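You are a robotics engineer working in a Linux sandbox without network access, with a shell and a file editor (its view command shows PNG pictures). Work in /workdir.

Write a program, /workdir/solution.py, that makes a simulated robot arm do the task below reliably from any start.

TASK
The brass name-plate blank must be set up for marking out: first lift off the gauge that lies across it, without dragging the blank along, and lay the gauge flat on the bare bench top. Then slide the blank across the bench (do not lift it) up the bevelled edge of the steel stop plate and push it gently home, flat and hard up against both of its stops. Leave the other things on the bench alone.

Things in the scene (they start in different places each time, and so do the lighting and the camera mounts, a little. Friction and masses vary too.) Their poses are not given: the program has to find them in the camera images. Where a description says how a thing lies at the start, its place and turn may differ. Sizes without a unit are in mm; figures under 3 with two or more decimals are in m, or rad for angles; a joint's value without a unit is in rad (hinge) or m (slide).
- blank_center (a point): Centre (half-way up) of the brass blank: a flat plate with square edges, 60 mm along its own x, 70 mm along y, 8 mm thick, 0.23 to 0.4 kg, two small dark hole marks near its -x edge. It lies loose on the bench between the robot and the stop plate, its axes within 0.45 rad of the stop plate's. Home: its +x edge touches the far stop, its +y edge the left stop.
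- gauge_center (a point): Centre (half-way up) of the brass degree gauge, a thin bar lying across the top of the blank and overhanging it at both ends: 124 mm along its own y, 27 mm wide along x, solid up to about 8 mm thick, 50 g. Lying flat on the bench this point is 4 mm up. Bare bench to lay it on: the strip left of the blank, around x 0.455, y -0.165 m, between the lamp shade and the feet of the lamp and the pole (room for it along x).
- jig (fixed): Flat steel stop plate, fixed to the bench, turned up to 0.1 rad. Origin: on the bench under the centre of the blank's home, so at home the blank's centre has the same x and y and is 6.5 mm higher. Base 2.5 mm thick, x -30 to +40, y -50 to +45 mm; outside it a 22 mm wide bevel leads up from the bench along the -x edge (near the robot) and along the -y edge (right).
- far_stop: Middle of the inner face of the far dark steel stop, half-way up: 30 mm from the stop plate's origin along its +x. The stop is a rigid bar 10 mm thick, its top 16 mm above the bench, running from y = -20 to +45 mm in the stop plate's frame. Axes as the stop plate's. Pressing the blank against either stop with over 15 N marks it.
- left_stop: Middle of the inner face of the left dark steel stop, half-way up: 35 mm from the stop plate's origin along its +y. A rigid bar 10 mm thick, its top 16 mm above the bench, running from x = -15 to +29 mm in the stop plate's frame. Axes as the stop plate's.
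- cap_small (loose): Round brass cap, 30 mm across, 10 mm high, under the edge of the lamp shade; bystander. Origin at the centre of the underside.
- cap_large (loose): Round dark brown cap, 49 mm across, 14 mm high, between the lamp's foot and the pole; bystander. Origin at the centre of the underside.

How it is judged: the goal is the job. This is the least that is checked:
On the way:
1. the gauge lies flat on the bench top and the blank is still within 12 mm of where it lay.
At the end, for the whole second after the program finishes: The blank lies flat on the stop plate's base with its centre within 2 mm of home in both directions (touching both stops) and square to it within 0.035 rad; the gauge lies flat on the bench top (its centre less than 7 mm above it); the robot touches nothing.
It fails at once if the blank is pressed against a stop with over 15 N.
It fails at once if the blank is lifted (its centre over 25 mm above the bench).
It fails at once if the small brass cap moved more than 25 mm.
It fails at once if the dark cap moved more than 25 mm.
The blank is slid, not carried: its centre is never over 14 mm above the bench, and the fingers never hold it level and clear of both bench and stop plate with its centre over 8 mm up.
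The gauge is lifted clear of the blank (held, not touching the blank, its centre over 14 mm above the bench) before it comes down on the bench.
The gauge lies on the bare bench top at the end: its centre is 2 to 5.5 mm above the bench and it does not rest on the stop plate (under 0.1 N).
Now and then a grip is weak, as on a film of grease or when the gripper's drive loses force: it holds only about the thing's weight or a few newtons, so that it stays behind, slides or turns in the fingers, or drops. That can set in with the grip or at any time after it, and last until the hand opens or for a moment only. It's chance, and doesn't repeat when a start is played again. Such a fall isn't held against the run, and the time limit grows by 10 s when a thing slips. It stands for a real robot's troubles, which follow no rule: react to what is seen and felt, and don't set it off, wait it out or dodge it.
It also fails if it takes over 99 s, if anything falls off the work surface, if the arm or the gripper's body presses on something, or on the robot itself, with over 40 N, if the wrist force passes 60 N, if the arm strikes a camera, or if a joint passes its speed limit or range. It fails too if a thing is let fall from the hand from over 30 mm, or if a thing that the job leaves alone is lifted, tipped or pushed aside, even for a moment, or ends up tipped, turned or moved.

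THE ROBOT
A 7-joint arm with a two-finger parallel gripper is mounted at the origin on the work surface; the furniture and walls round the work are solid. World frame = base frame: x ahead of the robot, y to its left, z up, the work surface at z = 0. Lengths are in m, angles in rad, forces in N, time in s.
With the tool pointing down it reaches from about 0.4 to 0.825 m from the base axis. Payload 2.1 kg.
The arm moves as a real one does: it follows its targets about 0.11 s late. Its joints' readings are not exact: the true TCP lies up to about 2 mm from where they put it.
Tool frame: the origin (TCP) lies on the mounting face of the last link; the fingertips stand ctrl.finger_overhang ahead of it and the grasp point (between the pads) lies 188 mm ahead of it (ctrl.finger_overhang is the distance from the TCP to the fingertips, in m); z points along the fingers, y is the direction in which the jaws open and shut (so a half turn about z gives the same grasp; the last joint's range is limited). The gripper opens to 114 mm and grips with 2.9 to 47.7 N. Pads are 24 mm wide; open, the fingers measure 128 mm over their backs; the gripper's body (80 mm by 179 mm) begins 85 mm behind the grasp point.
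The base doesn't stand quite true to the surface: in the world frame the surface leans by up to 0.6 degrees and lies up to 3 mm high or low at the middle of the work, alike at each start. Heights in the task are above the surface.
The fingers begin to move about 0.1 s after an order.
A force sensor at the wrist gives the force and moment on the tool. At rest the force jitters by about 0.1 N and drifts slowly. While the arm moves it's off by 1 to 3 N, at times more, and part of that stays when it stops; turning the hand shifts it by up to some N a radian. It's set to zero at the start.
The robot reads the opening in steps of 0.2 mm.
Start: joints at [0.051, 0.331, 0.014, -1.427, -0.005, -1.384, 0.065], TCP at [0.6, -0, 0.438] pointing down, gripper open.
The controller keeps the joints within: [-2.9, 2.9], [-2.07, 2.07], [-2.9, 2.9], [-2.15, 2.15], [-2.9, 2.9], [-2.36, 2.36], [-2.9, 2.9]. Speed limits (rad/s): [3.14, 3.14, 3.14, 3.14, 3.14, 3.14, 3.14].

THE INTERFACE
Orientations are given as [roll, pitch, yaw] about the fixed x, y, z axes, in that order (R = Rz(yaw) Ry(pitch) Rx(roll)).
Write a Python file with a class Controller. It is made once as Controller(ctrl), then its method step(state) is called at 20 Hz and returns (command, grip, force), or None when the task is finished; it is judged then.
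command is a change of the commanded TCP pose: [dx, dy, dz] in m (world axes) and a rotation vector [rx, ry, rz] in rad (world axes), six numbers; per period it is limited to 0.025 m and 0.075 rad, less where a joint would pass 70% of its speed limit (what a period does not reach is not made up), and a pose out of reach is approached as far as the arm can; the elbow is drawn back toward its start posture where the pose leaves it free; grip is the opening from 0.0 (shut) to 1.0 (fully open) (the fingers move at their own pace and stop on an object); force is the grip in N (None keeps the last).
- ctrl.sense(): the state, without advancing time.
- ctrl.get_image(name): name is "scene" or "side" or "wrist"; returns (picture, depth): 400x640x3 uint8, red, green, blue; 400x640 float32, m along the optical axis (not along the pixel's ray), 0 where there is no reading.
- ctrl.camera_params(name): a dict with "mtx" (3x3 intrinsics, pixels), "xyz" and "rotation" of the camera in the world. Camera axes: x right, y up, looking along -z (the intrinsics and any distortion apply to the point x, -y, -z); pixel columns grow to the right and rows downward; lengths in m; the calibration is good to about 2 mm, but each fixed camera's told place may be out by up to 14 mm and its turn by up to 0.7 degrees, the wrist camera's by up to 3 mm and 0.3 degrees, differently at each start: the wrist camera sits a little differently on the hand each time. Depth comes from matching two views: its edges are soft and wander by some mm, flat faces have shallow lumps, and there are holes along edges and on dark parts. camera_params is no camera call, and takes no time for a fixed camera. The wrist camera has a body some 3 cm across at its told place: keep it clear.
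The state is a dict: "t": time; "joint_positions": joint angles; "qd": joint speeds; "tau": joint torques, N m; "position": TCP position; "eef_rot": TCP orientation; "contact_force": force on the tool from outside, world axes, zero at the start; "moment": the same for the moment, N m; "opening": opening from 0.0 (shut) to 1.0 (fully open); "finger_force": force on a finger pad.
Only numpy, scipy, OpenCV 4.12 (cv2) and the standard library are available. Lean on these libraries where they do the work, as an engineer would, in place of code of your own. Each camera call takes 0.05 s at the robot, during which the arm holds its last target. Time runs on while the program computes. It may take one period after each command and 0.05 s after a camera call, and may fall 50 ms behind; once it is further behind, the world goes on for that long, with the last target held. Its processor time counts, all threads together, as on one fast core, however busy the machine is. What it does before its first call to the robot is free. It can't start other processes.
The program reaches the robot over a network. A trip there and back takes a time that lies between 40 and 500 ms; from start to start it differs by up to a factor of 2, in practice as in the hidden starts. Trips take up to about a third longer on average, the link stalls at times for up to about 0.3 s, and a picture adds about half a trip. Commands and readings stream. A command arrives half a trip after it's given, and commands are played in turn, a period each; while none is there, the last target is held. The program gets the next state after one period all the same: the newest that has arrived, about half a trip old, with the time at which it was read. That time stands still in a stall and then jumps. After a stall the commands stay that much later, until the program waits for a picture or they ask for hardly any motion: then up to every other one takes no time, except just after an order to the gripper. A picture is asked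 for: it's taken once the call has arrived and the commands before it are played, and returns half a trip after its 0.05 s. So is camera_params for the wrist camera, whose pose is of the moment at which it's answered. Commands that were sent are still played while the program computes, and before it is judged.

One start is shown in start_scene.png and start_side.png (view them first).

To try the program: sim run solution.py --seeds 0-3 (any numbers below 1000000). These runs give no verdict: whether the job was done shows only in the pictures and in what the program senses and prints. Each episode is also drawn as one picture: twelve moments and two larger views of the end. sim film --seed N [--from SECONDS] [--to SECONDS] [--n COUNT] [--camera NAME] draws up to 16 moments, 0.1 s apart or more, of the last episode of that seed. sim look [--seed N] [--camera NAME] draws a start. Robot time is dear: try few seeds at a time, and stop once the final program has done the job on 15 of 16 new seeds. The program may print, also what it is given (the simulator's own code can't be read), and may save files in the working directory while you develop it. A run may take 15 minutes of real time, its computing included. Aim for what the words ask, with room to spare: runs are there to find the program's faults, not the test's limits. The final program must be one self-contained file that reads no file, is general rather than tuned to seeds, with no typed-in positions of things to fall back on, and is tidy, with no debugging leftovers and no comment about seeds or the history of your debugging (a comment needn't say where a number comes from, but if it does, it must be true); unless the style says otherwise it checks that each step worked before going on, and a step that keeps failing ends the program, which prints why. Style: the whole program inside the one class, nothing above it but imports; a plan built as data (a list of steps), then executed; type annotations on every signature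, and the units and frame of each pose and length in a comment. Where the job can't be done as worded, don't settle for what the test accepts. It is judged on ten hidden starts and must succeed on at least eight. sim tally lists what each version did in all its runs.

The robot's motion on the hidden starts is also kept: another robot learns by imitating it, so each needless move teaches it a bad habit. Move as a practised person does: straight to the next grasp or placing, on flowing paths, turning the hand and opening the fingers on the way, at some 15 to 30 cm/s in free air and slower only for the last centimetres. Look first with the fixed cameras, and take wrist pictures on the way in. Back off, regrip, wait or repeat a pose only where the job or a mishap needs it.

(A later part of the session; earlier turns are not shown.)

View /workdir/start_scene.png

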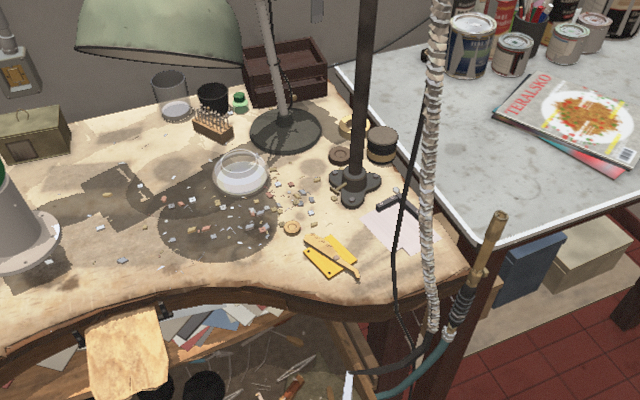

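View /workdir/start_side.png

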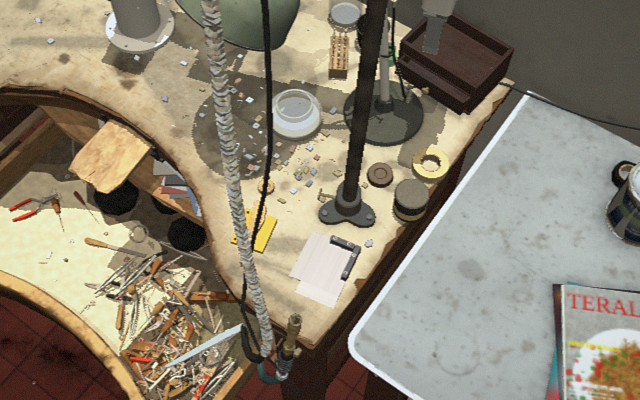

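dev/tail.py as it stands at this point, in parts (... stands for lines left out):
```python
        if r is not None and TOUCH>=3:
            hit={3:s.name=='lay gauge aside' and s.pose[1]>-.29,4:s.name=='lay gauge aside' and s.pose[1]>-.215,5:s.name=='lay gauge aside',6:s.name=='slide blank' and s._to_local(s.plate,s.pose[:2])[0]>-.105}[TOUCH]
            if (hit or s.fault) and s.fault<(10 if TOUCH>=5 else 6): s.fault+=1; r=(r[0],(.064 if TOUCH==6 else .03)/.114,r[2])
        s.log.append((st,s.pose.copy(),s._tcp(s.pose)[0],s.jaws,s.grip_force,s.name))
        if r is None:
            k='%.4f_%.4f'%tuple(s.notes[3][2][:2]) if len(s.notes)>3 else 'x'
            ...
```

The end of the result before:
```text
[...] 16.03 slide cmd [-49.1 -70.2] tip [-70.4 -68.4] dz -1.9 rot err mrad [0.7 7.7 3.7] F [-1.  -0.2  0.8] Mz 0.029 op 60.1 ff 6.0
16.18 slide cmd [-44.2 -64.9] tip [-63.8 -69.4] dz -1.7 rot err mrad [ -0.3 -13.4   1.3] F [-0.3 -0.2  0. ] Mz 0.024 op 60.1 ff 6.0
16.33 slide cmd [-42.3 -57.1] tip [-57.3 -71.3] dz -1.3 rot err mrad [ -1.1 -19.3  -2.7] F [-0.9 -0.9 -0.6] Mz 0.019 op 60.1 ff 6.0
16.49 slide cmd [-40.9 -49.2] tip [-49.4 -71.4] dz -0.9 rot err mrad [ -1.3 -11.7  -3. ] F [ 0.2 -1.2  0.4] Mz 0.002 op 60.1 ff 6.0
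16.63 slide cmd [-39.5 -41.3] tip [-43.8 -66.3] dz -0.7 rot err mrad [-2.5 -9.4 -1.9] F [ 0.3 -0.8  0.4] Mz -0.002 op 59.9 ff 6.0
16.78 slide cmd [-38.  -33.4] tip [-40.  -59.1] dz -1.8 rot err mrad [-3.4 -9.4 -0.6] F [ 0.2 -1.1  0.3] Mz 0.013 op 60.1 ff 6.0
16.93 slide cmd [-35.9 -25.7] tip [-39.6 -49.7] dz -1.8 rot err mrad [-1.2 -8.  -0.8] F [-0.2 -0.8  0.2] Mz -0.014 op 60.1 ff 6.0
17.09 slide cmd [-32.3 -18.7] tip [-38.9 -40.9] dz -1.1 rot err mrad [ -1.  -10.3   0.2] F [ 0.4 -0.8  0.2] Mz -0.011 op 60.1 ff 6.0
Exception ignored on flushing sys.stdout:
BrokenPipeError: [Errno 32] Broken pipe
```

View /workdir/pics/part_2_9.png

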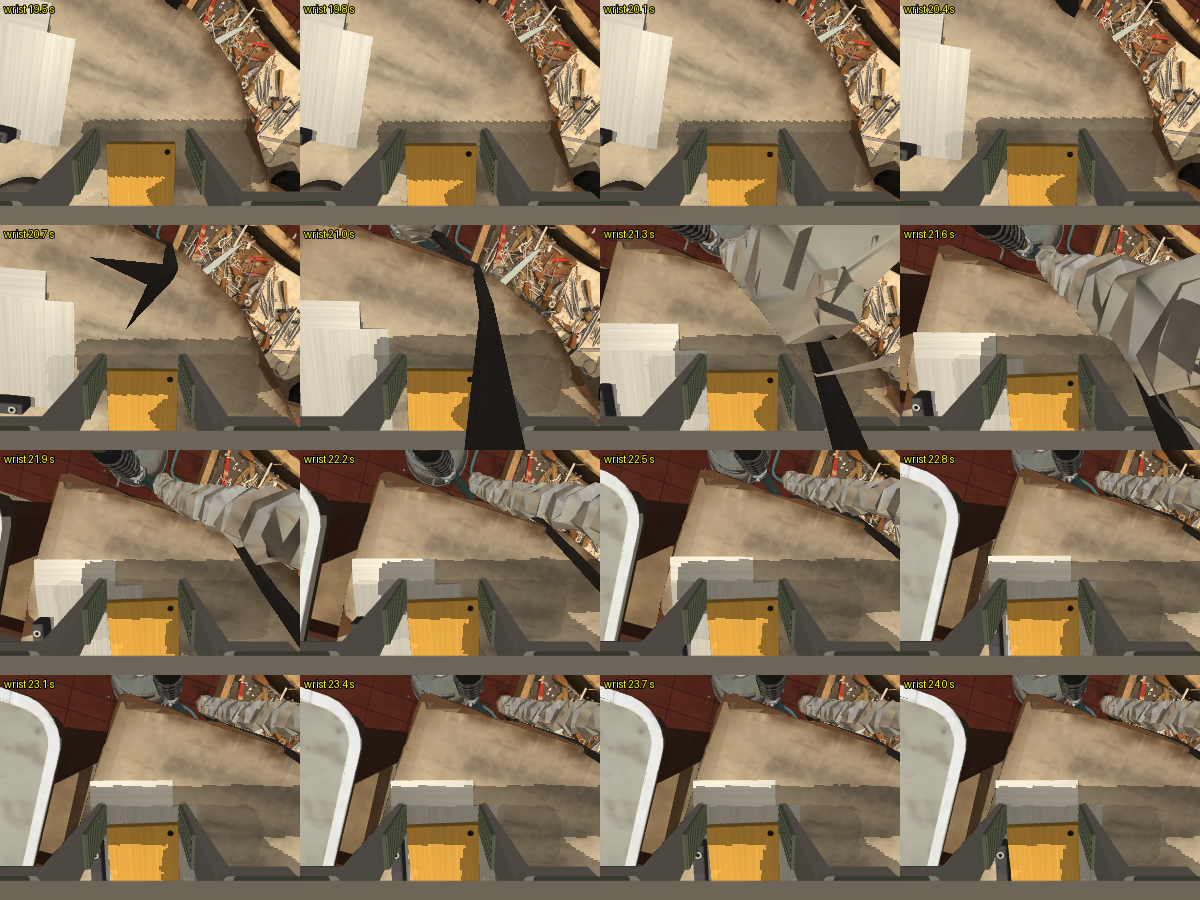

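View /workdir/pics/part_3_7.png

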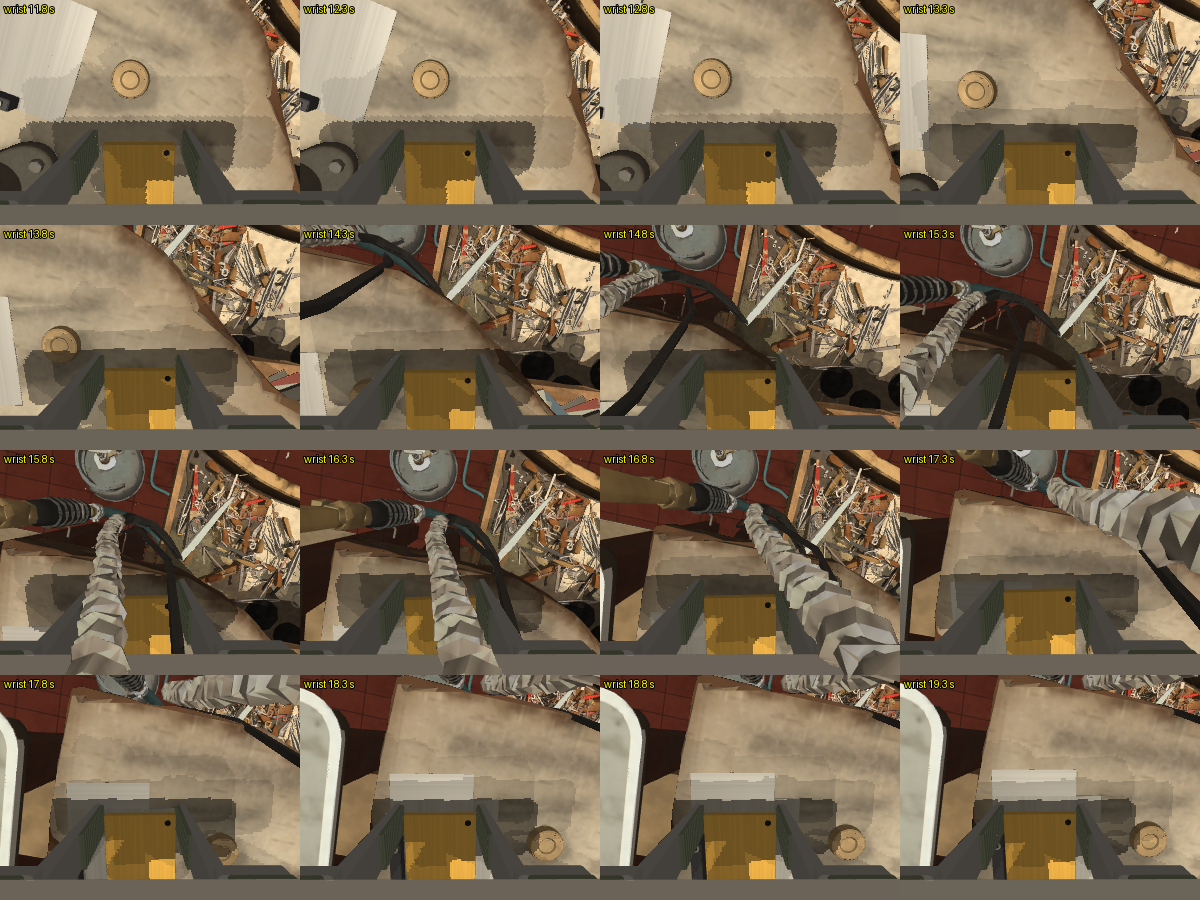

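```bash
cd /workdir; python - <<'E'
s=open('solution.py').read()
def rep(a,b):
    global s
    assert s.count(a)==1,(a,s.count(a)); s=s.replace(a,b)
def block(a,b,new):
    global s
    i=s.index(a);j=s.index(b,i);s=s[:i]+new+s[j:]
block("    TIP_GAP = ","    HOME_LOW",'''    GAUGE_TIP_GAP = 0.0018         # left under the fingertips
    BLANK_TIP_GAP = 0.0028
    GRIP_FORCE = 22.0              # N

    # Sliding and seating.
    LANE_ENTRY_X = -0.088          # m, plate frame: the blank's centre just short of the bevel
    LANE_Y = -0.011                # m, plate frame: its centre as it passes the left stop's end
    STAND_OFF = (-0.001, -0.004, 0.0)  # place, plate frame, where feeling for the stops begins
    DOWN_FORCE = 3.0               # N that keeps the blank on the bench while it slides
    SEAT_FORCE = (2.0, 3.5)        # N of added resistance that means the far, the left stop is met
    EARLY_SEAT_FORCE = 5.5         # N that means the same while the hand is short of SEAT_TRAVEL
    SEAT_TRAVEL = (0.002, 0.011)   # m commanded past home: the arm yields this much, at least and at most
''')
rep("0.04, 0.008","0.04, 0.010")
rep("        self.grip_force = self.GAUGE_FORCE    # N\n","        self.sink = 0.0                       # m by which the hand is lowered to bear on the blank\n")
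rep("""        self.fresh = True  ""","""        self.forces: deque[np.ndarray] = deque(maxlen=4)  # the latest readings, N
        self.fresh = True  """)
rep("from typing","from collections import deque\nfrom typing")
rep("        self.state = state\n","        self.state = state\n        self.forces.append(state[\"contact_force\"])\n")
rep("        self.tip_height = 0.0  ","        self.free_force = np.zeros(3)         # N read before the jaws shut on the blank\n        self.tip_height = 0.0  ")
rep("+ self.TIP_GAP + low_corner","+ self.GAUGE_TIP_GAP + low_corner")
rep("+ self.TIP_GAP + self.PAD_HALF","+ self.GAUGE_TIP_GAP + self.PAD_HALF")
rep("self._close(self.GAUGE_FORCE)","self._close()")
rep("max(ground - underside, 0.0005) + self.TIP_GAP","max(ground - underside + self.GAUGE_TIP_GAP, self.BLANK_TIP_GAP)")
rep("        yield from self._close(self.SLIDE_FORCE)\n","        self.free_force = np.mean(self.forces, axis=0)\n        yield from self._close()\n")
block("        self.tip_height -= 0.0003","    def _find_blank_again(",'''        poses = np.array([self._pose_holding(place) for place in places])
        speeds = np.interp(places[:, 0], (-0.090, -0.075, -0.020, -0.008), (1.0, 0.65, 0.65, 0.3)) * self.SLIDE

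        def watch() -> None:
            self._mind_blank()
            if np.linalg.norm((self.state["contact_force"] - self.free_force)[:2]) > 10.0:
                raise self.Mishap("the blank ran into something")

        self.sink = 0.0003
        yield from self._travel(poses, speeds, watch)

    def _seat_blank(self) -> Motion:
        """Feels for the far stop, then for the left one: sliding along the far stop squares the blank."""
        axes = self._turn(self.plate[2])
        sliding, home = np.mean(self.forces, axis=0), self._pose_holding(np.zeros(3))
        seated = np.zeros(2, bool)
        for _ in range(int(3.5 / self.PERIOD)):
            self._mind_blank()
            beyond = (self.pose - home)[:2] @ axes
            resistance = (sliding - self.state["contact_force"])[:2] @ axes
            seated |= resistance > np.where(beyond > self.SEAT_TRAVEL[0], self.SEAT_FORCE, self.EARLY_SEAT_FORCE)
            advance = ~seated & (beyond < self.SEAT_TRAVEL[1])
            if seated.all():
                break
            advance[1] &= seated[0] or beyond[0] > self.SEAT_TRAVEL[0]
            # The command must not run far ahead of the readings, however late they come.
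            lead = (self._tcp(self.pose)[0] - self.state["position"])[:2] @ axes
            pose = self.pose.copy()
            pose[:2] += axes @ (advance & (lead < 0.0065) & self.fresh) * self.FEEL * self.PERIOD
            yield self._command(pose)

        # The arm is sprung against the stops: it eases off as the jaws open, so the fingers part cleanly.
        eased = self._pose_holding(np.array([-0.001, -0.002, 0.0]))
        for count, pose in enumerate(np.linspace(self.pose, eased, 6)[1:]):
            if count == 2:
                self.jaws = self.BLANK_WIDTH + 0.016
            yield self._command(pose)
        yield from self._await_open()
        if not seated.all():
            raise self.Mishap("a stop was not felt")

''')
rep("""        yield from self._release()
        pose = self.pose.copy()
""","""        yield from self._release()
        self.sink = 0.0
        pose = self.pose.copy()
""")
rep("end = (-self.STAND_OFF, -self.STAND_OFF, 0.0)","end = self.STAND_OFF")
block("    def _check_blank_held(","    # ------------------------------------------------------------------ seeing",'''    def _check_blank_held(self) -> None:
        if abs(self._opening() - self.BLANK_WIDTH) > 0.002:
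            raise self.Mishap(f"the blank is not square in the jaws ({self._opening() * 1e3:.0f} mm)")

    def _mind_blank(self) -> None:
        """Checks the grip, and trims the hand's height so that it bears down lightly and never lifts."""
        self._check_blank_held()
        shortfall = self.DOWN_FORCE - (self.state["contact_force"] - self.free_force)[2]
        rate = 0.00025  # m/s for each N
        self.sink = float(np.clip(self.sink + rate * shortfall * self.PERIOD, -0.0005, 0.0015))

''')
rep('''    def _close(self, force: float) -> Motion:
        """Shuts the jaws with force (N) and waits until they have stopped on something."""''','''    def _close(self) -> Motion:
        """Shuts the jaws and waits until they have stopped on something."""''')
rep("self.jaws, self.grip_force = 0.0, force","self.jaws = 0.0")
block("        (old_position, old_turn)","    def _tcp(",'''        self.pose = np.array(pose)
        (old_position, old_turn), self.target = self.target, self._tcp(self._raised(pose, -self.sink))
        change = np.r_[self.target[0] - old_position, (self.target[1] * old_turn.inv()).as_rotvec()]
        return change, self.jaws / self.JAW_SPAN, self.GRIP_FORCE

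''')
rep("        self.jaws = self.JAW_SPAN             # m","        self.target = self._tcp(self.pose)    # the TCP's position (m) and orientation, as last commanded\n        self.jaws = self.JAW_SPAN             # m")
rep("(self._tcp(self.pose)[0] - self.state","(self.target[0] - self.state")
open('solution.py','w').write(s)
t=open('dev/tail.py').read()
t=t.replace("s._tcp(s.pose)[0],s.jaws,s.grip_force","s.target[0],s.jaws,s.sink")
open('dev/tail.py','w').write(t)
E
cd dev; sed -i "s/'op %.1f ff/'sink %.1f'%(g*1e3),'op %.1f ff/" yaw.py; sh mk.sh 0; cd ..; sim run dev/run.py --seeds 2,7,9; cd dev; python yaw.py 0.4196_-0.3232 3;  python yaw.py 0.4115_-0.2946 3
```

```text
seed 2: ran (46.1 s, 1.1 s of it while the program computed)
  peaks (forces smoothed over 0.04 s; joint_speed as a share of its limit): {'wrist_N': 11.11, 'joint_speed': 0.35}
  printed:
    6.3 s, lay gauge aside: the gauge slipped out
    8.1 s, check gauge: the gauge is not flat on the bench
    24.4 s, seat blank: a stop was not felt
    25.6 s, check blank: the blank lies +0.3 mm, -2.3 mm, -0.001 rad from home
    31.2 s, seat blank: a stop was not felt
    32.3 s, check blank: the blank lies +0.3 mm, -2.5 mm, +0.002 rad from home
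    37.9 s, seat blank: a stop was not felt
    39.0 s, check blank: the blank lies +0.3 mm, -2.2 mm, +0.001 rad from home
    44.7 s, seat blank: a stop was not felt
    Stopped: 'seat blank' cannot be done.
    log 0.4115_-0.2946 survey@0.0 come in@0.3 find things@3.3 grip gauge@3.6 lay gauge aside@5.9 look again@6.3 check gauge@8.1 grip gauge@8.1 lay gauge aside@10.3 look again@13.2 check gauge@15.1 grip blank@15.1 slide blank@17.3 seat blank@20.4 find blank@24.4 check blank@25.6 grip blank@25.6 slide blank@27.1 seat blank@27.2 find blank@31.2 check blank@32.3 grip blank@32.3 slide blank@33.8 seat blank@34.0 find blank@37.9 check blank@39.0 grip blank@39.0 slide blank@40.6 seat blank@40.7
seed 7: ran (43.03 s, 0.89 s of it while the program computed)
  peaks (forces smoothed over 0.04 s; joint_speed as a share of its limit): {'wrist_N': 9.92, 'joint_speed': 0.26}
  printed:
    21.8 s, seat blank: a stop was not felt
    22.9 s, check blank: the blank lies +0.3 mm, -3.3 mm, -0.004 rad from home
    28.4 s, seat blank: a stop was not felt
    29.5 s, check blank: the blank lies +0.2 mm, -2.6 mm, +0.002 rad from home
    35.0 s, seat blank: a stop was not felt
    36.1 s, check blank: the blank lies +0.2 mm, -2.5 mm, -0.001 rad from home
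    41.6 s, seat blank: a stop was not felt
    Stopped: 'seat blank' cannot be done.
    log 0.4228_-0.2867 survey@0.0 come in@0.2 find things@3.3 grip gauge@3.5 lay gauge aside@5.7 look again@8.0 check gauge@9.9 grip blank@9.9 slide blank@12.2 seat blank@17.9 find blank@21.8 check blank@22.9 grip blank@22.9 slide blank@24.4 seat blank@24.5 find blank@28.4 check blank@29.5 grip blank@29.5 slide blank@31.0 seat blank@31.1 find blank@35.0 check blank@36.1 grip blank@36.1 slide blank@37.6 seat blank@37.7
seed 9: ran (20.19 s, 0.68 s of it while the program computed)
  peaks (forces smoothed over 0.04 s; joint_speed as a share of its limit): {'wrist_N': 9.96, 'joint_speed': 0.26}
  printed:
    The blank is seen +0.2 mm, +0.6 mm, +0.002 rad from home.
    Done: the gauge lies aside and the blank is home.
    log 0.4196_-0.3232 survey@0.0 come in@0.2 find things@3.2 grip gauge@3.5 lay gauge aside@5.5 look again@8.1 check gauge@10.1 grip blank@10.1 slide blank@12.1 seat blank@15.0 find blank@17.7 check blank@18.7
seed 2 drawn, picture: /workdir/pics/film_28_2.png
seed 7 drawn, picture: /workdir/pics/film_28_7.png
seed 9 drawn, picture: /workdir/pics/film_28_9.png
3 run
12.15 slide cmd [-121.6   55.2] tip [-121.7   56.7] dz -0.2 rot err mrad [-0.4 -1.1  6.9] F [-0.2  0.7  0.9] Mz 0.016 sink 0.4 op 59.2 ff 22.0
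12.30 slide cmd [-118.9   48. ] tip [-121.7   56.8] dz -0.3 rot err mrad [-0.2 -0.3 52.5] F [-0.1  0.7  6.4] Mz 0.011 sink 0.3 op 59.2 ff 22.0
12.44 slide cmd [-115.4   40.1] tip [-121.5   56.5] dz -0.4 rot err mrad [ 7.2  7.7 80.6] F [-2.8  3.4 10.2] Mz 0.089 sink 0.1 op 59.2 ff 22.0
12.60 slide cmd [-111.    31.9] tip [-117.5   48.8] dz -0.4 rot err mrad [ 7.1  6.3 76.1] F [-1.5  3.2  7.6] Mz 0.077 sink -0.1 op 59.2 ff 22.0
12.75 slide cmd [-105.4   23.3] tip [-113.6   40.8] dz -0.4 rot err mrad [ 7.2  6.5 70.2] F [-1.7  2.2  6.4] Mz 0.081 sink -0.3 op 59.2 ff 22.0
12.90 slide cmd [-98.3  14.1] tip [-108.7   32.4] dz -0.4 rot err mrad [ 7.2  6.8 58.9] F [-2.2  2.1  7.2] Mz 0.051 sink -0.4 op 59.2 ff 22.0
13.05 slide cmd [-89.5   4.5] tip [-102.4   23.4] dz -0.4 rot err mrad [ 7.1  7.  38.4] F [-2.   2.6  6.3] Mz 0.069 sink -0.5 op 59.2 ff 22.0
13.20 slide cmd [-81.5  -4.3] tip [-95.4  13.1] dz -0.4 rot err mrad [ 6.7  8.5 14.5] F [-2.8  1.3  5.7] Mz 0.056 sink -0.5 op 59.2 ff 22.0
13.35 slide cmd [-74.4 -10.2] tip [-87.1   3.5] dz -0.8 rot err mrad [ 5.3 21.6  8.8] F [-2.1  1.4  4.8] Mz 0.070 sink -0.5 op 59.2 ff 22.0
13.50 slide cmd [-66.5 -11. ] tip [-79.7  -4.5] dz -1.3 rot err mrad [ 3.3 27.9  5.8] F [-1.8  1.4  3. ] Mz 0.037 sink -0.5 op 59.2 ff 22.0
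13.65 slide cmd [-58.5 -11. ] tip [-73.4 -11.1] dz -1.4 rot err mrad [ 0.5 21.8 -2. ] F [-1.3  0.7  1.9] Mz 0.008 sink -0.5 op 59.2 ff 22.0
13.80 slide cmd [-50.1 -11. ] tip [-64.8 -12.4] dz -1.4 rot err mrad [-1.2 -3.6  1.9] F [-1.6  0.8  0.7] Mz 0.047 sink -0.4 op 59.2 ff 22.0
13.95 slide cmd [-41.8 -11. ] tip [-54.7 -11.8] dz -1.1 rot err mrad [  2.8 -17.3  -4.4] F [-1.4  0.7  1.1] Mz 0.026 sink -0.3 op 59.2 ff 22.0
14.09 slide cmd [-33.4 -11. ] tip [-46.2 -11.4] dz -0.8 rot err mrad [  2.3 -17.8  -2.3] F [-1.9  1.   0.7] Mz 0.023 sink -0.3 op 59.2 ff 22.0
14.25 slide cmd [-24.9 -10.2] tip [-36.9 -11. ] dz -0.5 rot err mrad [ 1.3 -9.9 -0.7] F [-1.9  0.8  0.4] Mz 0.034 sink -0.2 op 59.2 ff 22.0
14.40 slide cmd [-16.6  -8.5] tip [-28.1 -10.4] dz -0.4 rot err mrad [ 0.3 -1.5  0.1] F [-0.7  0.   0.4] Mz 0.034 sink -0.1 op 59.2 ff 22.0
14.55 slide cmd [-10.7  -6.9] tip [-19.7  -9.1] dz -0.3 rot err mrad [-0.1 -0.4  0.1] F [-0.5  1.   0.7] Mz 0.031 sink -0.0 op 59.2 ff 22.0
14.70 slide cmd [-6.5 -5.7] tip [-12.7  -7.4] dz -0.4 rot err mrad [-0.1 -0.3  0.3] F [-0.9  0.4  0.7] Mz 0.020 sink 0.1 op 59.2 ff 22.0
14.85 slide cmd [-2.6 -4.5] tip [-8.  -6.2] dz -0.3 rot err mrad [-0.3 -0.2  0. ] F [-1.2  0.4  1.3] Mz 0.036 sink 0.1 op 59.2 ff 22.0
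15.00 seat  cmd [-0.5 -4. ] tip [-4.3 -5.3] dz -0.3 rot err mrad [-0.5 -0.1 -0.3] F [-1.   0.9  1.5] Mz 0.026 sink 0.2 op 59.2 ff 22.0
15.15 seat  cmd [ 1. -4.] tip [-1.1 -4.3] dz -0.4 rot err mrad [-0.5 -0.3  0.1] F [-0.8  0.6  1.8] Mz 0.043 sink 0.3 op 59.2 ff 22.0
15.29 seat  cmd [ 2.5 -4. ] tip [ 0.3 -4.1] dz -0.4 rot err mrad [-0.4 -0.1  0.1] F [-1.5  0.7  1.6] Mz 0.037 sink 0.3 op 59.2 ff 22.0
15.44 seat  cmd [ 4.  -2.5] tip [ 1.1 -4.1] dz -0.6 rot err mrad [-0.6  1.7  0.2] F [-2.4  0.8  2.2] Mz 0.024 sink 0.3 op 59.2 ff 22.0
15.60 seat  cmd [ 5.5 -1. ] tip [ 1.2 -4.5] dz -0.8 rot err mrad [-3.1  4.6  1.8] F [-2.8  1.2  2.3] Mz 0.040 sink 0.3 op 59.2 ff 22.0
15.75 seat  cmd [5.5 0.5] tip [ 1.3 -4.5] dz -0.8 rot err mrad [-4.1  5.5 -0.4] F [-3.5  0.3  1.7] Mz 0.080 sink 0.4 op 59.2 ff 22.0
15.90 seat  cmd [5.5 2. ] tip [ 1.3 -4.4] dz -0.9 rot err mrad [-4.7  5.9 -3.3] F [-4.8 -0.5  1.1] Mz 0.072 sink 0.4 op 59.2 ff 22.0
16.04 seat  cmd [5.5 3.5] tip [ 1.4 -4. ] dz -1.1 rot err mrad [-4.6  6.  -4.9] F [-6.2 -1.   2.2] Mz 0.068 sink 0.5 op 59.4 ff 22.0
16.20 seat  cmd [5.5 5. ] tip [ 1.4 -2.3] dz -2.4 rot err mrad [-3.4  6.7 -5.3] F [-6.3 -0.8  2. ] Mz 0.072 sink 0.5 op 59.6 ff 22.0
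16.35 seat  cmd [5.5 6. ] tip [ 1.4 -1.3] dz -2.8 rot err mrad [-4.   6.6 -5.3] F [-6.  -1.4  1.7] Mz 0.080 sink 0.5 op 59.6 ff 22.0
16.50 seat  cmd [5.5 7.5] tip [1.3 0.2] dz -2.9 rot err mrad [-3.7  7.  -5.4] F [-6.  -1.3  1.5] Mz 0.081 sink 0.6 op 59.9 ff 22.0
16.65 seat  cmd [5.5 8.5] tip [1.2 1.3] dz -3.1 rot err mrad [-3.7  6.9 -5.7] F [-5.7 -1.5  1.2] Mz 0.073 sink 0.6 op 59.9 ff 22.0
16.80 seat  cmd [ 5.5 10. ] tip [1.2 2.5] dz -3.1 rot err mrad [-3.6  7.1 -5.7] F [-6.  -1.5  1.6] Mz 0.085 sink 0.7 op 59.9 ff 22.0
16.95 seat  cmd [ 5.5 11. ] tip [1.2 3.8] dz -3.2 rot err mrad [-3.7  7.  -5.8] F [-6.1 -1.4  1.1] Mz 0.066 sink 0.7 op 59.9 ff 22.0
17.10 seat  cmd [ 5.5 11. ] tip [1.2 4.3] dz -3.3 rot err mrad [-4.6  6.6 -6.6] F [-5.6 -2.3  0.9] Mz 0.032 sink 0.8 op 59.9 ff 22.5
17.25 seat  cmd [ 5.5 11. ] tip [1.2 4.3] dz -3.3 rot err mrad [-5.4  6.3 -7.2] F [-5.6 -2.6  0.7] Mz 0.014 sink 0.9 op 59.9 ff 22.8
17.40 seat  cmd [1.6 3.2] tip [1.2 4.4] dz -3.3 rot err mrad [-5.8  6.5 -7. ] F [-5.6 -2.8  0.7] Mz 0.002 sink 0.9 op 59.9 ff 23.0
17.54 seat  cmd [-1. -2.] tip [1.2 4.3] dz -3.4 rot err mrad [-2.5  4.6 -6.1] F [-4.2 -0.6  2.3] Mz 0.004 sink 0.9 op 59.9 ff 22.5
17.31 slide cmd [-108.6   95.7] tip [-108.5   98.1] dz -0.2 rot err mrad [-0.3 -0.7 -7. ] F [0.4 0.7 2. ] Mz 0.000 sink 0.3 op 59.4 ff 22.0
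17.46 slide cmd [-107.4   84.8] tip [-108.4   98.1] dz -0.3 rot err mrad [ -0.3  -0.2 -34.9] F [0.3 0.5 3.4] Mz -0.001 sink 0.3 op 59.4 ff 22.0
17.61 slide cmd [-105.9   73.1] tip [-108.4   96.5] dz -0.3 rot err mrad [  4.4   2.2 -37.6] F [1.9 2.3 8.9] Mz 0.047 sink 0.2 op 59.4 ff 22.0
17.76 slide cmd [-104.    61.4] tip [-107.9   86.1] dz -0.3 rot err mrad [  5.5   4.  -38.3] F [-0.   1.9  7.5] Mz 0.048 sink -0.0 op 59.4 ff 22.0
17.91 slide cmd [-101.7   49.5] tip [-106.6   74.5] dz -0.3 rot err mrad [  5.7   4.4 -36.3] F [-0.   1.7  8.3] Mz 0.050 sink -0.2 op 59.4 ff 22.0
18.06 slide cmd [-98.9  37.5] tip [-104.8   62.8] dz -0.2 rot err mrad [  6.    4.8 -32.5] F [0.4 2.  7.7] Mz 0.041 sink -0.4 op 59.4 ff 22.0
18.20 slide cmd [-95.6  25.2] tip [-102.8   51.6] dz -0.2 rot err mrad [  6.3   5.2 -27.8] F [0.7 1.6 7.2] Mz 0.057 sink -0.5 op 59.4 ff 22.0
18.36 slide cmd [-91.6  12.8] tip [-99.9  38.9] dz -0.2 rot err mrad [  6.6   5.5 -16.8] F [0.4 1.8 6.8] Mz 0.049 sink -0.5 op 59.4 ff 22.0
18.51 slide cmd [-86.8   0.6] tip [-96.5  26.6] dz -0.2 rot err mrad [ 6.8  5.7 -2.2] F [0.7 2.8 5.5] Mz 0.045 sink -0.5 op 59.4 ff 22.0
18.66 slide cmd [-79.3  -7.5] tip [-92.4  14.1] dz -0.3 rot err mrad [ 7.3 11.   8.7] F [0.3 1.4 6.7] Mz 0.050 sink -0.5 op 59.4 ff 22.0
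18.81 slide cmd [-71.6 -11. ] tip [-87.3   2.4] dz -0.7 rot err mrad [ 7.9 26.  10.8] F [0.  1.6 6.8] Mz 0.049 sink -0.5 op 59.4 ff 22.0
18.96 slide cmd [-63.5 -11. ] tip [-80.6  -5. ] dz -1.2 rot err mrad [ 8.  33.8  9.7] F [-0.1  1.8  5.1] Mz 0.027 sink -0.5 op 59.4 ff 22.0
18.97 slide cmd [-55.7 -11. ] tip [-80.3  -5.3] dz -1.7 rot err mrad [ 8.1 34.   9.3] F [-0.3  1.8  4.8] Mz 0.023 sink -0.5 op 59.4 ff 22.0
19.26 slide cmd [-47.4 -11. ] tip [-69.  -11.9] dz -1.5 rot err mrad [-1.3 -0.1  4.3] F [-0.6  0.   3.5] Mz 0.026 sink -0.5 op 59.4 ff 22.0
19.41 slide cmd [-39. -11.] tip [-62.4 -11.8] dz -1.4 rot err mrad [ -2.4 -22.6   1.2] F [-1.1  0.4  2. ] Mz 0.044 sink -0.5 op 59.4 ff 22.0
19.56 slide cmd [-30.6 -10.8] tip [-52.8 -11.4] dz -0.8 rot err mrad [ -0.5 -33.   -4.4] F [-0.   0.4  2.1] Mz 0.016 sink -0.4 op 59.4 ff 22.0
19.71 slide cmd [-22.   -9.7] tip [-44.3 -11.2] dz -0.3 rot err mrad [ -0.5 -21.3  -2. ] F [-0.2 -0.5  2.8] Mz 0.035 sink -0.4 op 59.4 ff 22.0
19.86 slide cmd [-14.4  -7.9] tip [-35.8 -11. ] dz -0.0 rot err mrad [-0.1 -9.  -0.7] F [-0.7 -0.2  2.4] Mz 0.032 sink -0.4 op 59.4 ff 22.0
20.01 slide cmd [-9.1 -6.5] tip [-27.1 -10.4] dz 0.1 rot err mrad [-0.  -1.4  0. ] F [-0.4 -0.8  3. ] Mz 0.030 sink -0.4 op 59.4 ff 22.0
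20.16 slide cmd [-5.2 -5.3] tip [-18.7  -9. ] dz 0.0 rot err mrad [-0.2 -0.6  0. ] F [-0.   0.1  3.1] Mz 0.019 sink -0.3 op 59.4 ff 22.0
20.31 slide cmd [-1.5 -4.2] tip [-12.1  -7.3] dz 0.1 rot err mrad [-0.2 -0.5  0.1] F [ 0.2 -0.2  3.3] Mz 0.018 sink -0.3 op 59.4 ff 22.0
20.46 seat  cmd [-1. -4.] tip [-7.6 -6.1] dz 0.1 rot err mrad [-0.3 -0.3 -0.1] F [-0.2  0.3  3.5] Mz 0.020 sink -0.3 op 59.4 ff 22.0
20.61 seat  cmd [ 0.5 -4. ] tip [-3.8 -5.1] dz 0.0 rot err mrad [-0.4 -0.1 -0.2] F [-0.1  0.5  3.4] Mz 0.014 sink -0.3 op 59.4 ff 22.0
20.76 seat  cmd [ 2. -4.] tip [-1.  -4.1] dz 0.0 rot err mrad [-0.4 -0.4  0.1] F [-0.1  0.1  3.6] Mz 0.006 sink -0.3 op 59.4 ff 22.0
20.91 seat  cmd [ 3.5 -2.5] tip [ 0.  -4.1] dz 0.0 rot err mrad [-0.1 -0.  -0.1] F [-0.5  0.1  4.1] Mz 0.036 sink -0.4 op 59.4 ff 22.0
21.06 seat  cmd [ 5. -1.] tip [ 1.1 -4.1] dz 0.0 rot err mrad [-0.   0.9  0.5] F [-1.   0.8  4.6] Mz 0.043 sink -0.4 op 59.4 ff 22.0
21.21 seat  cmd [6.  0.5] tip [ 1.4 -4.2] dz 0.1 rot err mrad [-2.4  4.   3.1] F [-2.2  0.9  5.5] Mz 0.126 sink -0.5 op 59.4 ff 22.0
21.36 seat  cmd [6. 2.] tip [ 1.5 -4.2] dz 0.1 rot err mrad [-3.9  5.7  2.8] F [-3.   0.6  5.5] Mz 0.243 sink -0.5 op 59.4 ff 22.0
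21.51 seat  cmd [6.  3.5] tip [ 1.4 -4.2] dz 0.2 rot err mrad [-4.7  6.9  0.4] F [-4.3 -0.7  5.1] Mz 0.340 sink -0.5 op 59.4 ff 22.0
21.66 seat  cmd [6. 4.] tip [ 1.4 -4.1] dz 0.2 rot err mrad [-5.2  7.5 -0.4] F [-5.  -1.7  5.4] Mz 0.382 sink -0.5 op 59.4 ff 22.0
21.81 seat  cmd [6. 4.] tip [ 1.4 -4.1] dz 0.2 rot err mrad [-5.9  7.9 -0.8] F [-6.1 -1.9  6.2] Mz 0.424 sink -0.5 op 59.4 ff 22.0
21.96 seat  cmd [6. 4.] tip [ 1.4 -4.1] dz 0.1 rot err mrad [-6.5  8.1 -1.1] F [-6.  -2.1  8.3] Mz 0.431 sink -0.5 op 59.4 ff 22.0
22.11 seat  cmd [6. 4.] tip [ 1.4 -4.1] dz 0.1 rot err mrad [-6.6  8.1 -1.2] F [-6.1 -1.9  8.5] Mz 0.451 sink -0.5 op 59.4 ff 22.0
22.26 seat  cmd [6. 4.] tip [ 1.4 -4.1] dz 0.1 rot err mrad [-6.8  8.3 -1.2] F [-6.1 -2.1  8.8] Mz 0.449 sink -0.5 op 59.4 ff 22.0
22.41 seat  cmd [6. 4.] tip [ 1.4 -4.1] dz 0.1 rot err mrad [-7.   8.5 -1.1] F [-6.2 -2.3  9. ] Mz 0.441 sink -0.5 op 59.4 ff 22.0
22.55 seat  cmd [6. 4.] tip [ 1.4 -4.1] dz 0.1 rot err mrad [-7.2  8.6 -1. ] F [-6.1 -2.4  8.4] Mz 0.442 sink -0.5 op 59.4 ff 22.0
22.71 seat  cmd [6.  4.5] tip [ 1.4 -4.1] dz 0.1 rot err mrad [-7.4  8.8 -0.9] F [-6.3 -2.4  8.6] Mz 0.421 sink -0.5 op 59.4 ff 22.0
22.86 seat  cmd [6.  4.5] tip [ 1.4 -4.1] dz 0.1 rot err mrad [-7.6  8.9 -0.8] F [-6.3 -2.4  8.6] Mz 0.419 sink -0.5 op 59.4 ff 22.0
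23.01 seat  cmd [6.  4.5] tip [ 1.4 -4.1] dz 0.1 rot err mrad [-8.1  8.6 -1. ] F [-6.1 -2.8  8.2] Mz 0.439 sink -0.5 op 59.4 ff 22.0
23.16 seat  cmd [6.  4.5] tip [ 1.4 -4.1] dz 0.2 rot err mrad [-8.3  8.6 -1. ] F [-6.2 -2.9  8.4] Mz 0.430 sink -0.5 op 59.4 ff 22.0
23.31 seat  cmd [6.  4.5] tip [ 1.4 -4.1] dz 0.2 rot err mrad [-8.5  8.7 -0.9] F [-6.1 -3.   8.4] Mz 0.431 sink -0.5 op 59.4 ff 22.0
23.46 seat  cmd [6.  4.5] tip [ 1.4 -4.1] dz 0.1 rot err mrad [-8.6  8.9 -0.8] F [-6.3 -3.1  8.3] Mz 0.420 sink -0.5 op 59.4 ff 22.0
23.61 seat  cmd [6.  4.5] tip [ 1.4 -4. ] dz 0.2 rot err mrad [-8.7  9.  -0.7] F [-6.2 -3.1  8.2] Mz 0.428 sink -0.5 op 59.4 ff 22.0
23.76 seat  cmd [6.  4.5] tip [ 1.4 -4.1] dz 0.2 rot err mrad [-8.9  9.1 -0.7] F [-6.5 -3.1  8.4] Mz 0.410 sink -0.5 op 59.4 ff 22.0
23.90 seat  cmd [4.6 3.2] tip [ 1.4 -4.1] dz 0.2 rot err mrad [-9.   9.1 -0.7] F [-6.5 -3.3  8.4] Mz 0.406 sink -0.5 op 59.4 ff 22.0
24.06 seat  cmd [ 0.4 -0.7] tip [ 1.4 -4. ] dz 0.2 rot err mrad [-9.1  9.2 -0.6] F [-6.4 -3.5  8.4] Mz 0.407 sink -0.5 op 59.4 ff 22.0
24.21 seat  cmd [-1. -2.] tip [ 1.3 -4. ] dz 0.1 rot err mrad [-7.9  7.1 -1.1] F [-4.8 -1.8  8.3] Mz 0.363 sink -0.5 op 59.4 ff 22.0
24.36 seat  cmd [-1. -2.] tip [5.3 1.8] dz -2.3 rot err mrad [ 4.6 -6.2 -8.2] F [-0.4 -0.8  0.6] Mz -0.001 sink -0.5 op 69.0 ff 0.0
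27.11 slide cmd [ 0.2 -2.4] tip [ 1.4 -1.1] dz -0.2 rot err mrad [-0.3 -0.2 -1.1] F [-0.1 -0.1  0.7] Mz -0.012 sink 0.4 op 59.6 ff 22.0
27.26 seat  cmd [ 0.9 -2.8] tip [ 1.4 -1.1] dz -0.2 rot err mrad [-0.5 -0.2 -1.4] F [-0.3  0.4  1.5] Mz -0.023 sink 0.4 op 59.6 ff 22.0
27.41 seat  cmd [ 2.4 -2.8] tip [ 1.4 -1.1] dz -0.3 rot err mrad [-0.4 -0.1  0.3] F [0.1 0.5 3.8] Mz -0.015 sink 0.4 op 59.6 ff 22.0
27.56 seat  cmd [ 3.9 -2.3] tip [ 1.4 -1.1] dz -0.3 rot err mrad [0.5 0.6 0.5] F [0.2 0.7 6.8] Mz -0.026 sink 0.3 op 59.6 ff 22.0
27.71 seat  cmd [ 5.4 -0.8] tip [ 1.5 -1.5] dz -0.3 rot err mrad [1.  2.7 9.3] F [0.2 1.2 6.7] Mz 0.014 sink 0.2 op 59.6 ff 22.0
27.86 seat  cmd [6.9 0.8] tip [ 1.5 -1.5] dz -0.2 rot err mrad [1.9 4.4 7.6] F [0.1 1.  6.3] Mz 0.027 sink 0.1 op 59.6 ff 22.0
28.01 seat  cmd [8.4 2.3] tip [ 1.5 -1.5] dz -0.2 rot err mrad [1.4 6.  5.7] F [-0.5  0.5  6.3] Mz 0.025 sink -0.1 op 59.6 ff 22.0
28.16 seat  cmd [9.4 3.8] tip [ 1.5 -1.4] dz -0.2 rot err mrad [1.8 6.7 2.8] F [-0.9  0.5  6. ] Mz 0.049 sink -0.2 op 59.6 ff 22.0
28.31 seat  cmd [10.4  5.3] tip [ 1.5 -1.4] dz -0.1 rot err mrad [-0.3  9.5  3. ] F [-1.9  0.   6.3] Mz 0.013 sink -0.3 op 59.6 ff 22.0
28.46 seat  cmd [10.9  6.3] tip [ 1.6 -1.5] dz -0.0 rot err mrad [-3.5 12.4  5. ] F [-1.7 -0.3  5.6] Mz 0.013 sink -0.4 op 59.6 ff 22.0
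28.61 seat  cmd [10.9  6.3] tip [ 1.5 -1.3] dz 0.0 rot err mrad [-4.  12.7 -0.1] F [-2.1 -0.1  4.5] Mz 0.056 sink -0.5 op 59.6 ff 22.0
28.76 seat  cmd [10.9  6.8] tip [ 1.5 -1.2] dz 0.1 rot err mrad [-5.2 13.4 -2.4] F [-5.3 -2.   4.9] Mz 0.129 sink -0.5 op 59.6 ff 22.0
28.91 seat  cmd [10.9  6.8] tip [ 1.5 -1.2] dz 0.1 rot err mrad [-5.6 13.7 -2.4] F [-5.9 -2.6  5.1] Mz 0.134 sink -0.5 op 59.6 ff 22.0
29.06 seat  cmd [10.9  6.8] tip [ 1.5 -1.2] dz 0.1 rot err mrad [-5.6 13.7 -2.5] F [-5.9 -2.6  4.9] Mz 0.149 sink -0.5 op 59.6 ff 22.0
29.21 seat  cmd [10.9  6.8] tip [ 1.5 -1.2] dz 0.1 rot err mrad [-5.6 13.7 -2.5] F [-5.8 -2.6  5. ] Mz 0.137 sink -0.5 op 59.6 ff 22.0
29.36 seat  cmd [10.9  6.8] tip [ 1.5 -1.2] dz 0.1 rot err mrad [-5.6 13.7 -2.4] F [-5.9 -2.7  4.9] Mz 0.133 sink -0.5 op 59.6 ff 22.0
29.51 seat  cmd [10.9  6.8] tip [ 1.5 -1.2] dz 0.1 rot err mrad [-5.6 13.7 -2.4] F [-6.1 -2.7  4.9] Mz 0.141 sink -0.5 op 59.6 ff 22.0
29.66 seat  cmd [10.9  6.8] tip [ 1.5 -1.2] dz 0.1 rot err mrad [-5.6 13.7 -2.4] F [-5.8 -2.8  5.1] Mz 0.140 sink -0.5 op 59.6 ff 22.0
29.81 seat  cmd [10.9  6.8] tip [ 1.5 -1.2] dz 0.0 rot err mrad [-5.6 13.7 -2.5] F [-5.8 -2.6  5.1] Mz 0.136 sink -0.5 op 59.6 ff 22.0
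29.96 seat  cmd [10.9  6.8] tip [ 1.5 -1.2] dz 0.1 rot err mrad [-5.6 13.7 -2.5] F [-6.  -2.9  5. ] Mz 0.137 sink -0.5 op 59.6 ff 22.0
30.11 seat  cmd [10.9  6.8] tip [ 1.5 -1.2] dz 0.1 rot err mrad [-5.6 13.7 -2.5] F [-6.  -2.8  4.9] Mz 0.136 sink -0.5 op 59.6 ff 22.0
30.26 seat  cmd [10.9  6.8] tip [ 1.5 -1.2] dz 0.1 rot err mrad [-5.6 13.7 -2.5] F [-5.9 -2.6  4.8] Mz 0.145 sink -0.5 op 59.6 ff 22.0
30.41 seat  cmd [10.9  6.8] tip [ 1.5 -1.1] dz 0.1 rot err mrad [-5.5 13.7 -2.5] F [-6.1 -2.5  5.3] Mz 0.143 sink -0.5 op 59.6 ff 22.0
30.56 seat  cmd [10.9  6.8] tip [ 1.5 -1.1] dz 0.1 rot err mrad [-5.5 13.7 -2.6] F [-5.9 -2.6  5.2] Mz 0.126 sink -0.5 op 59.6 ff 22.0
30.71 seat  cmd [8.7 5.3] tip [ 1.5 -1.1] dz 0.1 rot err mrad [-5.5 13.7 -2.5] F [-6.  -2.5  5.2] Mz 0.153 sink -0.5 op 59.6 ff 22.0
30.86 seat  cmd [2.1 0.7] tip [ 1.5 -1.1] dz 0.1 rot err mrad [-5.5 13.7 -2.5] F [-6.2 -2.6  5.2] Mz 0.146 sink -0.5 op 59.6 ff 22.0
31.01 seat  cmd [-0.1 -0.8] tip [ 1.5 -1.2] dz -0.1 rot err mrad [-3.4 10.3 -1.3] F [-4.9 -0.2  9.6] Mz 0.074 sink -0.5 op 59.6 ff 22.0
33.88 slide cmd [ 0.3 -2.5] tip [ 1.5 -1.4] dz -0.2 rot err mrad [-0.4 -0.3  1.1] F [-0.1  0.1  1.1] Mz -0.019 sink 0.3 op 59.6 ff 22.0
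34.02 seat  cmd [ 1.  -2.8] tip [ 1.5 -1.4] dz -0.2 rot err mrad [-0.4 -0.3  1.6] F [0.1 0.  1.5] Mz -0.003 sink 0.4 op 59.6 ff 22.0
34.17 seat  cmd [ 2.5 -2.8] tip [ 1.5 -1.4] dz -0.2 rot err mrad [-0.6 -0.4  1.6] F [0.2 0.1 2.5] Mz -0.013 sink 0.4 op 59.6 ff 22.0
34.33 seat  cmd [ 4.  -1.8] tip [ 1.5 -1.4] dz -0.3 rot err mrad [-0.5  0.4  1.6] F [-0.   0.3  7.3] Mz -0.014 sink 0.3 op 59.6 ff 22.0
34.47 seat  cmd [ 5.5 -0.3] tip [ 1.5 -1.4] dz -0.3 rot err mrad [1.  2.4 1.6] F [-0.1  0.4  7.2] Mz -0.007 sink 0.2 op 59.6 ff 22.0
34.62 seat  cmd [5.9 0.2] tip [ 1.5 -1.4] dz -0.3 rot err mrad [1.6 4.  1.6] F [-0.5  0.3  6.8] Mz -0.009 sink 0.0 op 59.6 ff 22.0
34.77 seat  cmd [7.4 1.7] tip [ 1.5 -1.4] dz -0.3 rot err mrad [1.8 4.5 1.4] F [-0.4  0.2  6.6] Mz 0.004 sink -0.1 op 59.6 ff 22.0
34.92 seat  cmd [8.9 3.2] tip [ 1.5 -1.4] dz -0.2 rot err mrad [1.1 5.8 1. ] F [-1.  -0.7  6. ] Mz 0.020 sink -0.3 op 59.6 ff 22.0
35.08 seat  cmd [9.9 4.7] tip [ 1.5 -1.4] dz -0.1 rot err mrad [-1.2  9.   1.4] F [-1.  -0.9  5.6] Mz -0.008 sink -0.4 op 59.6 ff 22.0
35.23 seat  cmd [10.4  6.2] tip [ 1.5 -1.4] dz -0.0 rot err mrad [-3.4 11.8  2.2] F [-1.6 -0.4  5.7] Mz 0.016 sink -0.5 op 59.6 ff 22.0
35.38 seat  cmd [10.4  6.7] tip [ 1.4 -1.3] dz 0.0 rot err mrad [-4.  12.6 -2.1] F [-2.2 -0.4  5.1] Mz 0.076 sink -0.5 op 59.6 ff 22.0
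35.52 seat  cmd [10.4  6.7] tip [ 1.5 -1.2] dz 0.0 rot err mrad [-5.5 13.7 -2.8] F [-6.  -2.5  5.8] Mz 0.159 sink -0.5 op 59.6 ff 22.0
35.67 seat  cmd [10.4  7.2] tip [ 1.5 -1.1] dz 0.0 rot err mrad [-5.5 13.9 -2.9] F [-6.3 -2.6  5.7] Mz 0.164 sink -0.5 op 59.6 ff 22.0
35.83 seat  cmd [10.4  7.2] tip [ 1.5 -1.1] dz 0.0 rot err mrad [-5.8 14.1 -2.9] F [-6.4 -3.   6. ] Mz 0.187 sink -0.5 op 59.6 ff 22.0
35.98 seat  cmd [10.4  7.2] tip [ 1.5 -1.1] dz 0.1 rot err mrad [-5.8 14.  -3. ] F [-6.4 -2.8  5.8] Mz 0.185 sink -0.5 op 59.6 ff 22.0
36.12 seat  cmd [10.4  7.2] tip [ 1.5 -1.1] dz 0.0 rot err mrad [-5.8 14.1 -3. ] F [-6.4 -2.9  5.9] Mz 0.184 sink -0.5 op 59.6 ff 22.0
36.27 seat  cmd [10.4  7.2] tip [ 1.5 -1.1] dz 0.0 rot err mrad [-5.8 14.1 -3. ] F [-6.5 -2.8  5.7] Mz 0.195 sink -0.5 op 59.6 ff 22.0
36.42 seat  cmd [10.4  7.2] tip [ 1.5 -1.1] dz 0.0 rot err mrad [-5.8 14.1 -3. ] F [-6.5 -2.8  5.9] Mz 0.191 sink -0.5 op 59.6 ff 22.0
36.58 seat  cmd [10.4  7.2] tip [ 1.5 -1.1] dz 0.0 rot err mrad [-5.8 14.  -3. ] F [-6.4 -2.8  5.9] Mz 0.177 sink -0.5 op 59.6 ff 22.0
36.73 seat  cmd [10.4  7.2] tip [ 1.5 -1.1] dz 0.0 rot err mrad [-5.7 14.  -2.9] F [-6.6 -3.1  5.9] Mz 0.187 sink -0.5 op 59.6 ff 22.0
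36.88 seat  cmd [10.4  7.2] tip [ 1.5 -1.1] dz 0.0 rot err mrad [-5.8 14.1 -3. ] F [-6.4 -2.9  5.8] Mz 0.185 sink -0.5 op 59.6 ff 22.0
37.02 seat  cmd [10.4  7.2] tip [ 1.5 -1.1] dz 0.0 rot err mrad [-5.7 14.1 -2.9] F [-6.4 -2.8  5.9] Mz 0.193 sink -0.5 op 59.6 ff 22.0
37.17 seat  cmd [10.4  7.2] tip [ 1.5 -1.1] dz 0.1 rot err mrad [-5.8 14.1 -3. ] F [-6.6 -2.9  5.9] Mz 0.194 sink -0.5 op 59.6 ff 22.0
37.33 seat  cmd [10.4  7.2] tip [ 1.5 -1.1] dz 0.0 rot err mrad [-5.8 14.1 -3. ] F [-6.4 -2.8  5.9] Mz 0.198 sink -0.5 op 59.6 ff 22.0
37.48 seat  cmd [8.3 5.6] tip [ 1.5 -1.1] dz 0.0 rot err mrad [-5.8 14.1 -3. ] F [-6.4 -2.9  5.9] Mz 0.186 sink -0.5 op 59.6 ff 22.0
37.62 seat  cmd [2.  0.8] tip [ 1.5 -1.1] dz 0.0 rot err mrad [-5.8 14.1 -2.9] F [-6.2 -3.2  6.1] Mz 0.184 sink -0.5 op 59.6 ff 22.0
37.77 seat  cmd [-0.  -0.8] tip [ 1.5 -1.1] dz -0.1 rot err mrad [-3.6 10.5 -2.3] F [-4.5 -0.5  9.3] Mz 0.120 sink -0.5 op 59.6 ff 22.0
40.62 slide cmd [ 0.3 -2.3] tip [ 1.4 -1.1] dz -0.2 rot err mrad [-0.2 -0.   0.6] F [ 0.4  0.  -0.2] Mz -0.006 sink 0.4 op 59.6 ff 22.0
40.77 seat  cmd [ 1.  -2.7] tip [ 1.4 -1.1] dz -0.2 rot err mrad [-0.2 -0.1  0.8] F [0.2 0.1 0.4] Mz -0.008 sink 0.5 op 59.6 ff 22.0
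40.92 seat  cmd [ 2.5 -2.7] tip [ 1.3 -1.1] dz -0.3 rot err mrad [-0.1  0.1  0.8] F [0.6 0.5 2. ] Mz 0.006 sink 0.5 op 59.6 ff 22.0
41.07 seat  cmd [ 4.  -2.2] tip [ 1.3 -1.1] dz -0.3 rot err mrad [-0.2  1.2  0.8] F [ 0.2 -0.   5.9] Mz -0.002 sink 0.4 op 59.6 ff 22.0
41.22 seat  cmd [ 5.5 -0.7] tip [ 1.3 -1.1] dz -0.3 rot err mrad [1.5 3.5 0.9] F [0.1 0.3 6.1] Mz -0.013 sink 0.3 op 59.6 ff 22.0
41.37 seat  cmd [7.  0.8] tip [ 1.5 -1.3] dz -0.3 rot err mrad [1.9 4.9 5.4] F [-0.3  0.6  6.2] Mz 0.054 sink 0.1 op 59.6 ff 22.0
41.52 seat  cmd [8.5 2.3] tip [ 1.5 -1.2] dz -0.3 rot err mrad [2.1 5.8 3.1] F [-0.5  0.3  6. ] Mz 0.051 sink 0.0 op 59.6 ff 22.0
41.67 seat  cmd [10.   3.8] tip [ 1.5 -1.2] dz -0.2 rot err mrad [0.2 8.4 2.9] F [-1.5 -0.   5.9] Mz 0.038 sink -0.1 op 59.6 ff 22.0
41.82 seat  cmd [10.   5.3] tip [ 1.6 -1.3] dz -0.1 rot err mrad [-3.  12.2  5. ] F [-2.1 -0.1  5.5] Mz 0.030 sink -0.2 op 59.6 ff 22.0
41.97 seat  cmd [10.   6.8] tip [ 1.6 -1.2] dz 0.0 rot err mrad [-4.2 13.4  3.4] F [-2.  -0.1  5. ] Mz 0.063 sink -0.3 op 59.6 ff 22.0
42.12 seat  cmd [10.   6.8] tip [ 1.5 -1.2] dz 0.1 rot err mrad [-5.1 14.1  1.5] F [-2.  -0.3  4.4] Mz 0.057 sink -0.4 op 59.6 ff 22.0
42.27 seat  cmd [10.   7.3] tip [ 1.5 -1.1] dz 0.0 rot err mrad [-5.9 14.1 -1.3] F [-4.2 -1.2  5.8] Mz 0.128 sink -0.5 op 59.6 ff 22.0
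42.42 seat  cmd [10.   7.3] tip [ 1.5 -1.1] dz 0.0 rot err mrad [-5.9 14.1 -1.4] F [-4.2 -1.2  5.9] Mz 0.108 sink -0.5 op 59.6 ff 22.0
42.57 seat  cmd [10.   7.3] tip [ 1.5 -1.1] dz -0.0 rot err mrad [-6.2 14.2 -1.5] F [-4.6 -1.4  7. ] Mz 0.119 sink -0.5 op 59.6 ff 22.0
42.72 seat  cmd [10.   7.3] tip [ 1.5 -1.1] dz -0.0 rot err mrad [-6.3 14.2 -1.6] F [-4.4 -1.3  7.2] Mz 0.122 sink -0.5 op 59.6 ff 22.0
42.87 seat  cmd [10.   7.3] tip [ 1.5 -1. ] dz -0.0 rot err mrad [-6.2 14.2 -1.5] F [-4.5 -1.4  7. ] Mz 0.121 sink -0.5 op 59.6 ff 22.0
43.02 seat  cmd [10.   7.3] tip [ 1.5 -1. ] dz -0.0 rot err mrad [-6.2 14.2 -1.6] F [-4.4 -1.4  6.7] Mz 0.142 sink -0.5 op 59.6 ff 22.0
43.17 seat  cmd [10.   7.3] tip [ 1.5 -1. ] dz -0.0 rot err mrad [-6.2 14.2 -1.6] F [-4.4 -1.5  7.1] Mz 0.136 sink -0.5 op 59.6 ff 22.0
43.32 seat  cmd [10.   7.3] tip [ 1.5 -1. ] dz -0.0 rot err mrad [-6.2 14.2 -1.6] F [-4.3 -1.5  7.2] Mz 0.124 sink -0.5 op 59.6 ff 22.0
43.47 seat  cmd [10.   7.3] tip [ 1.5 -1.1] dz -0.0 rot err mrad [-6.2 14.2 -1.6] F [-4.4 -1.4  7.1] Mz 0.139 sink -0.5 op 59.6 ff 22.0
43.62 seat  cmd [10.   7.3] tip [ 1.5 -1. ] dz 0.0 rot err mrad [-6.3 14.2 -1.5] F [-4.4 -1.3  7.2] Mz 0.128 sink -0.5 op 59.6 ff 22.0
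43.77 seat  cmd [10.   7.3] tip [ 1.5 -1.1] dz -0.0 rot err mrad [-6.3 14.2 -1.5] F [-4.5 -1.5  6.9] Mz 0.131 sink -0.5 op 59.6 ff 22.0
43.92 seat  cmd [10.   7.3] tip [ 1.5 -1. ] dz -0.0 rot err mrad [-6.2 14.2 -1.6] F [-4.5 -1.3  6.8] Mz 0.121 sink -0.5 op 59.6 ff 22.0
44.07 seat  cmd [10.   7.3] tip [ 1.5 -1.1] dz -0.0 rot err mrad [-6.3 14.2 -1.5] F [-4.3 -1.3  6.9] Mz 0.121 sink -0.5 op 59.6 ff 22.0
44.22 seat  cmd [8.  5.7] tip [ 1.5 -1. ] dz -0.0 rot err mrad [-6.2 14.2 -1.5] F [-4.5 -1.4  7. ] Mz 0.133 sink -0.5 op 59.6 ff 22.0
44.37 seat  cmd [2.  0.9] tip [ 1.5 -1.1] dz -0.0 rot err mrad [-6.2 14.2 -1.6] F [-4.3 -1.2  6.9] Mz 0.124 sink -0.5 op 59.6 ff 22.0
44.52 seat  cmd [-0.  -0.7] tip [ 1.5 -1.1] dz -0.1 rot err mrad [-5.5 11.1 -1.1] F [-2.8 -0.5  7.9] Mz 0.059 sink -0.5 op 59.6 ff 22.0
44.67 seat  cmd [-0.  -0.7] tip [2.6 3.5] dz -2.3 rot err mrad [5.6 1.9 2.6] F [ 1.   1.5 -0.6] Mz 0.019 sink -0.5 op 70.1 ff 0.0
```

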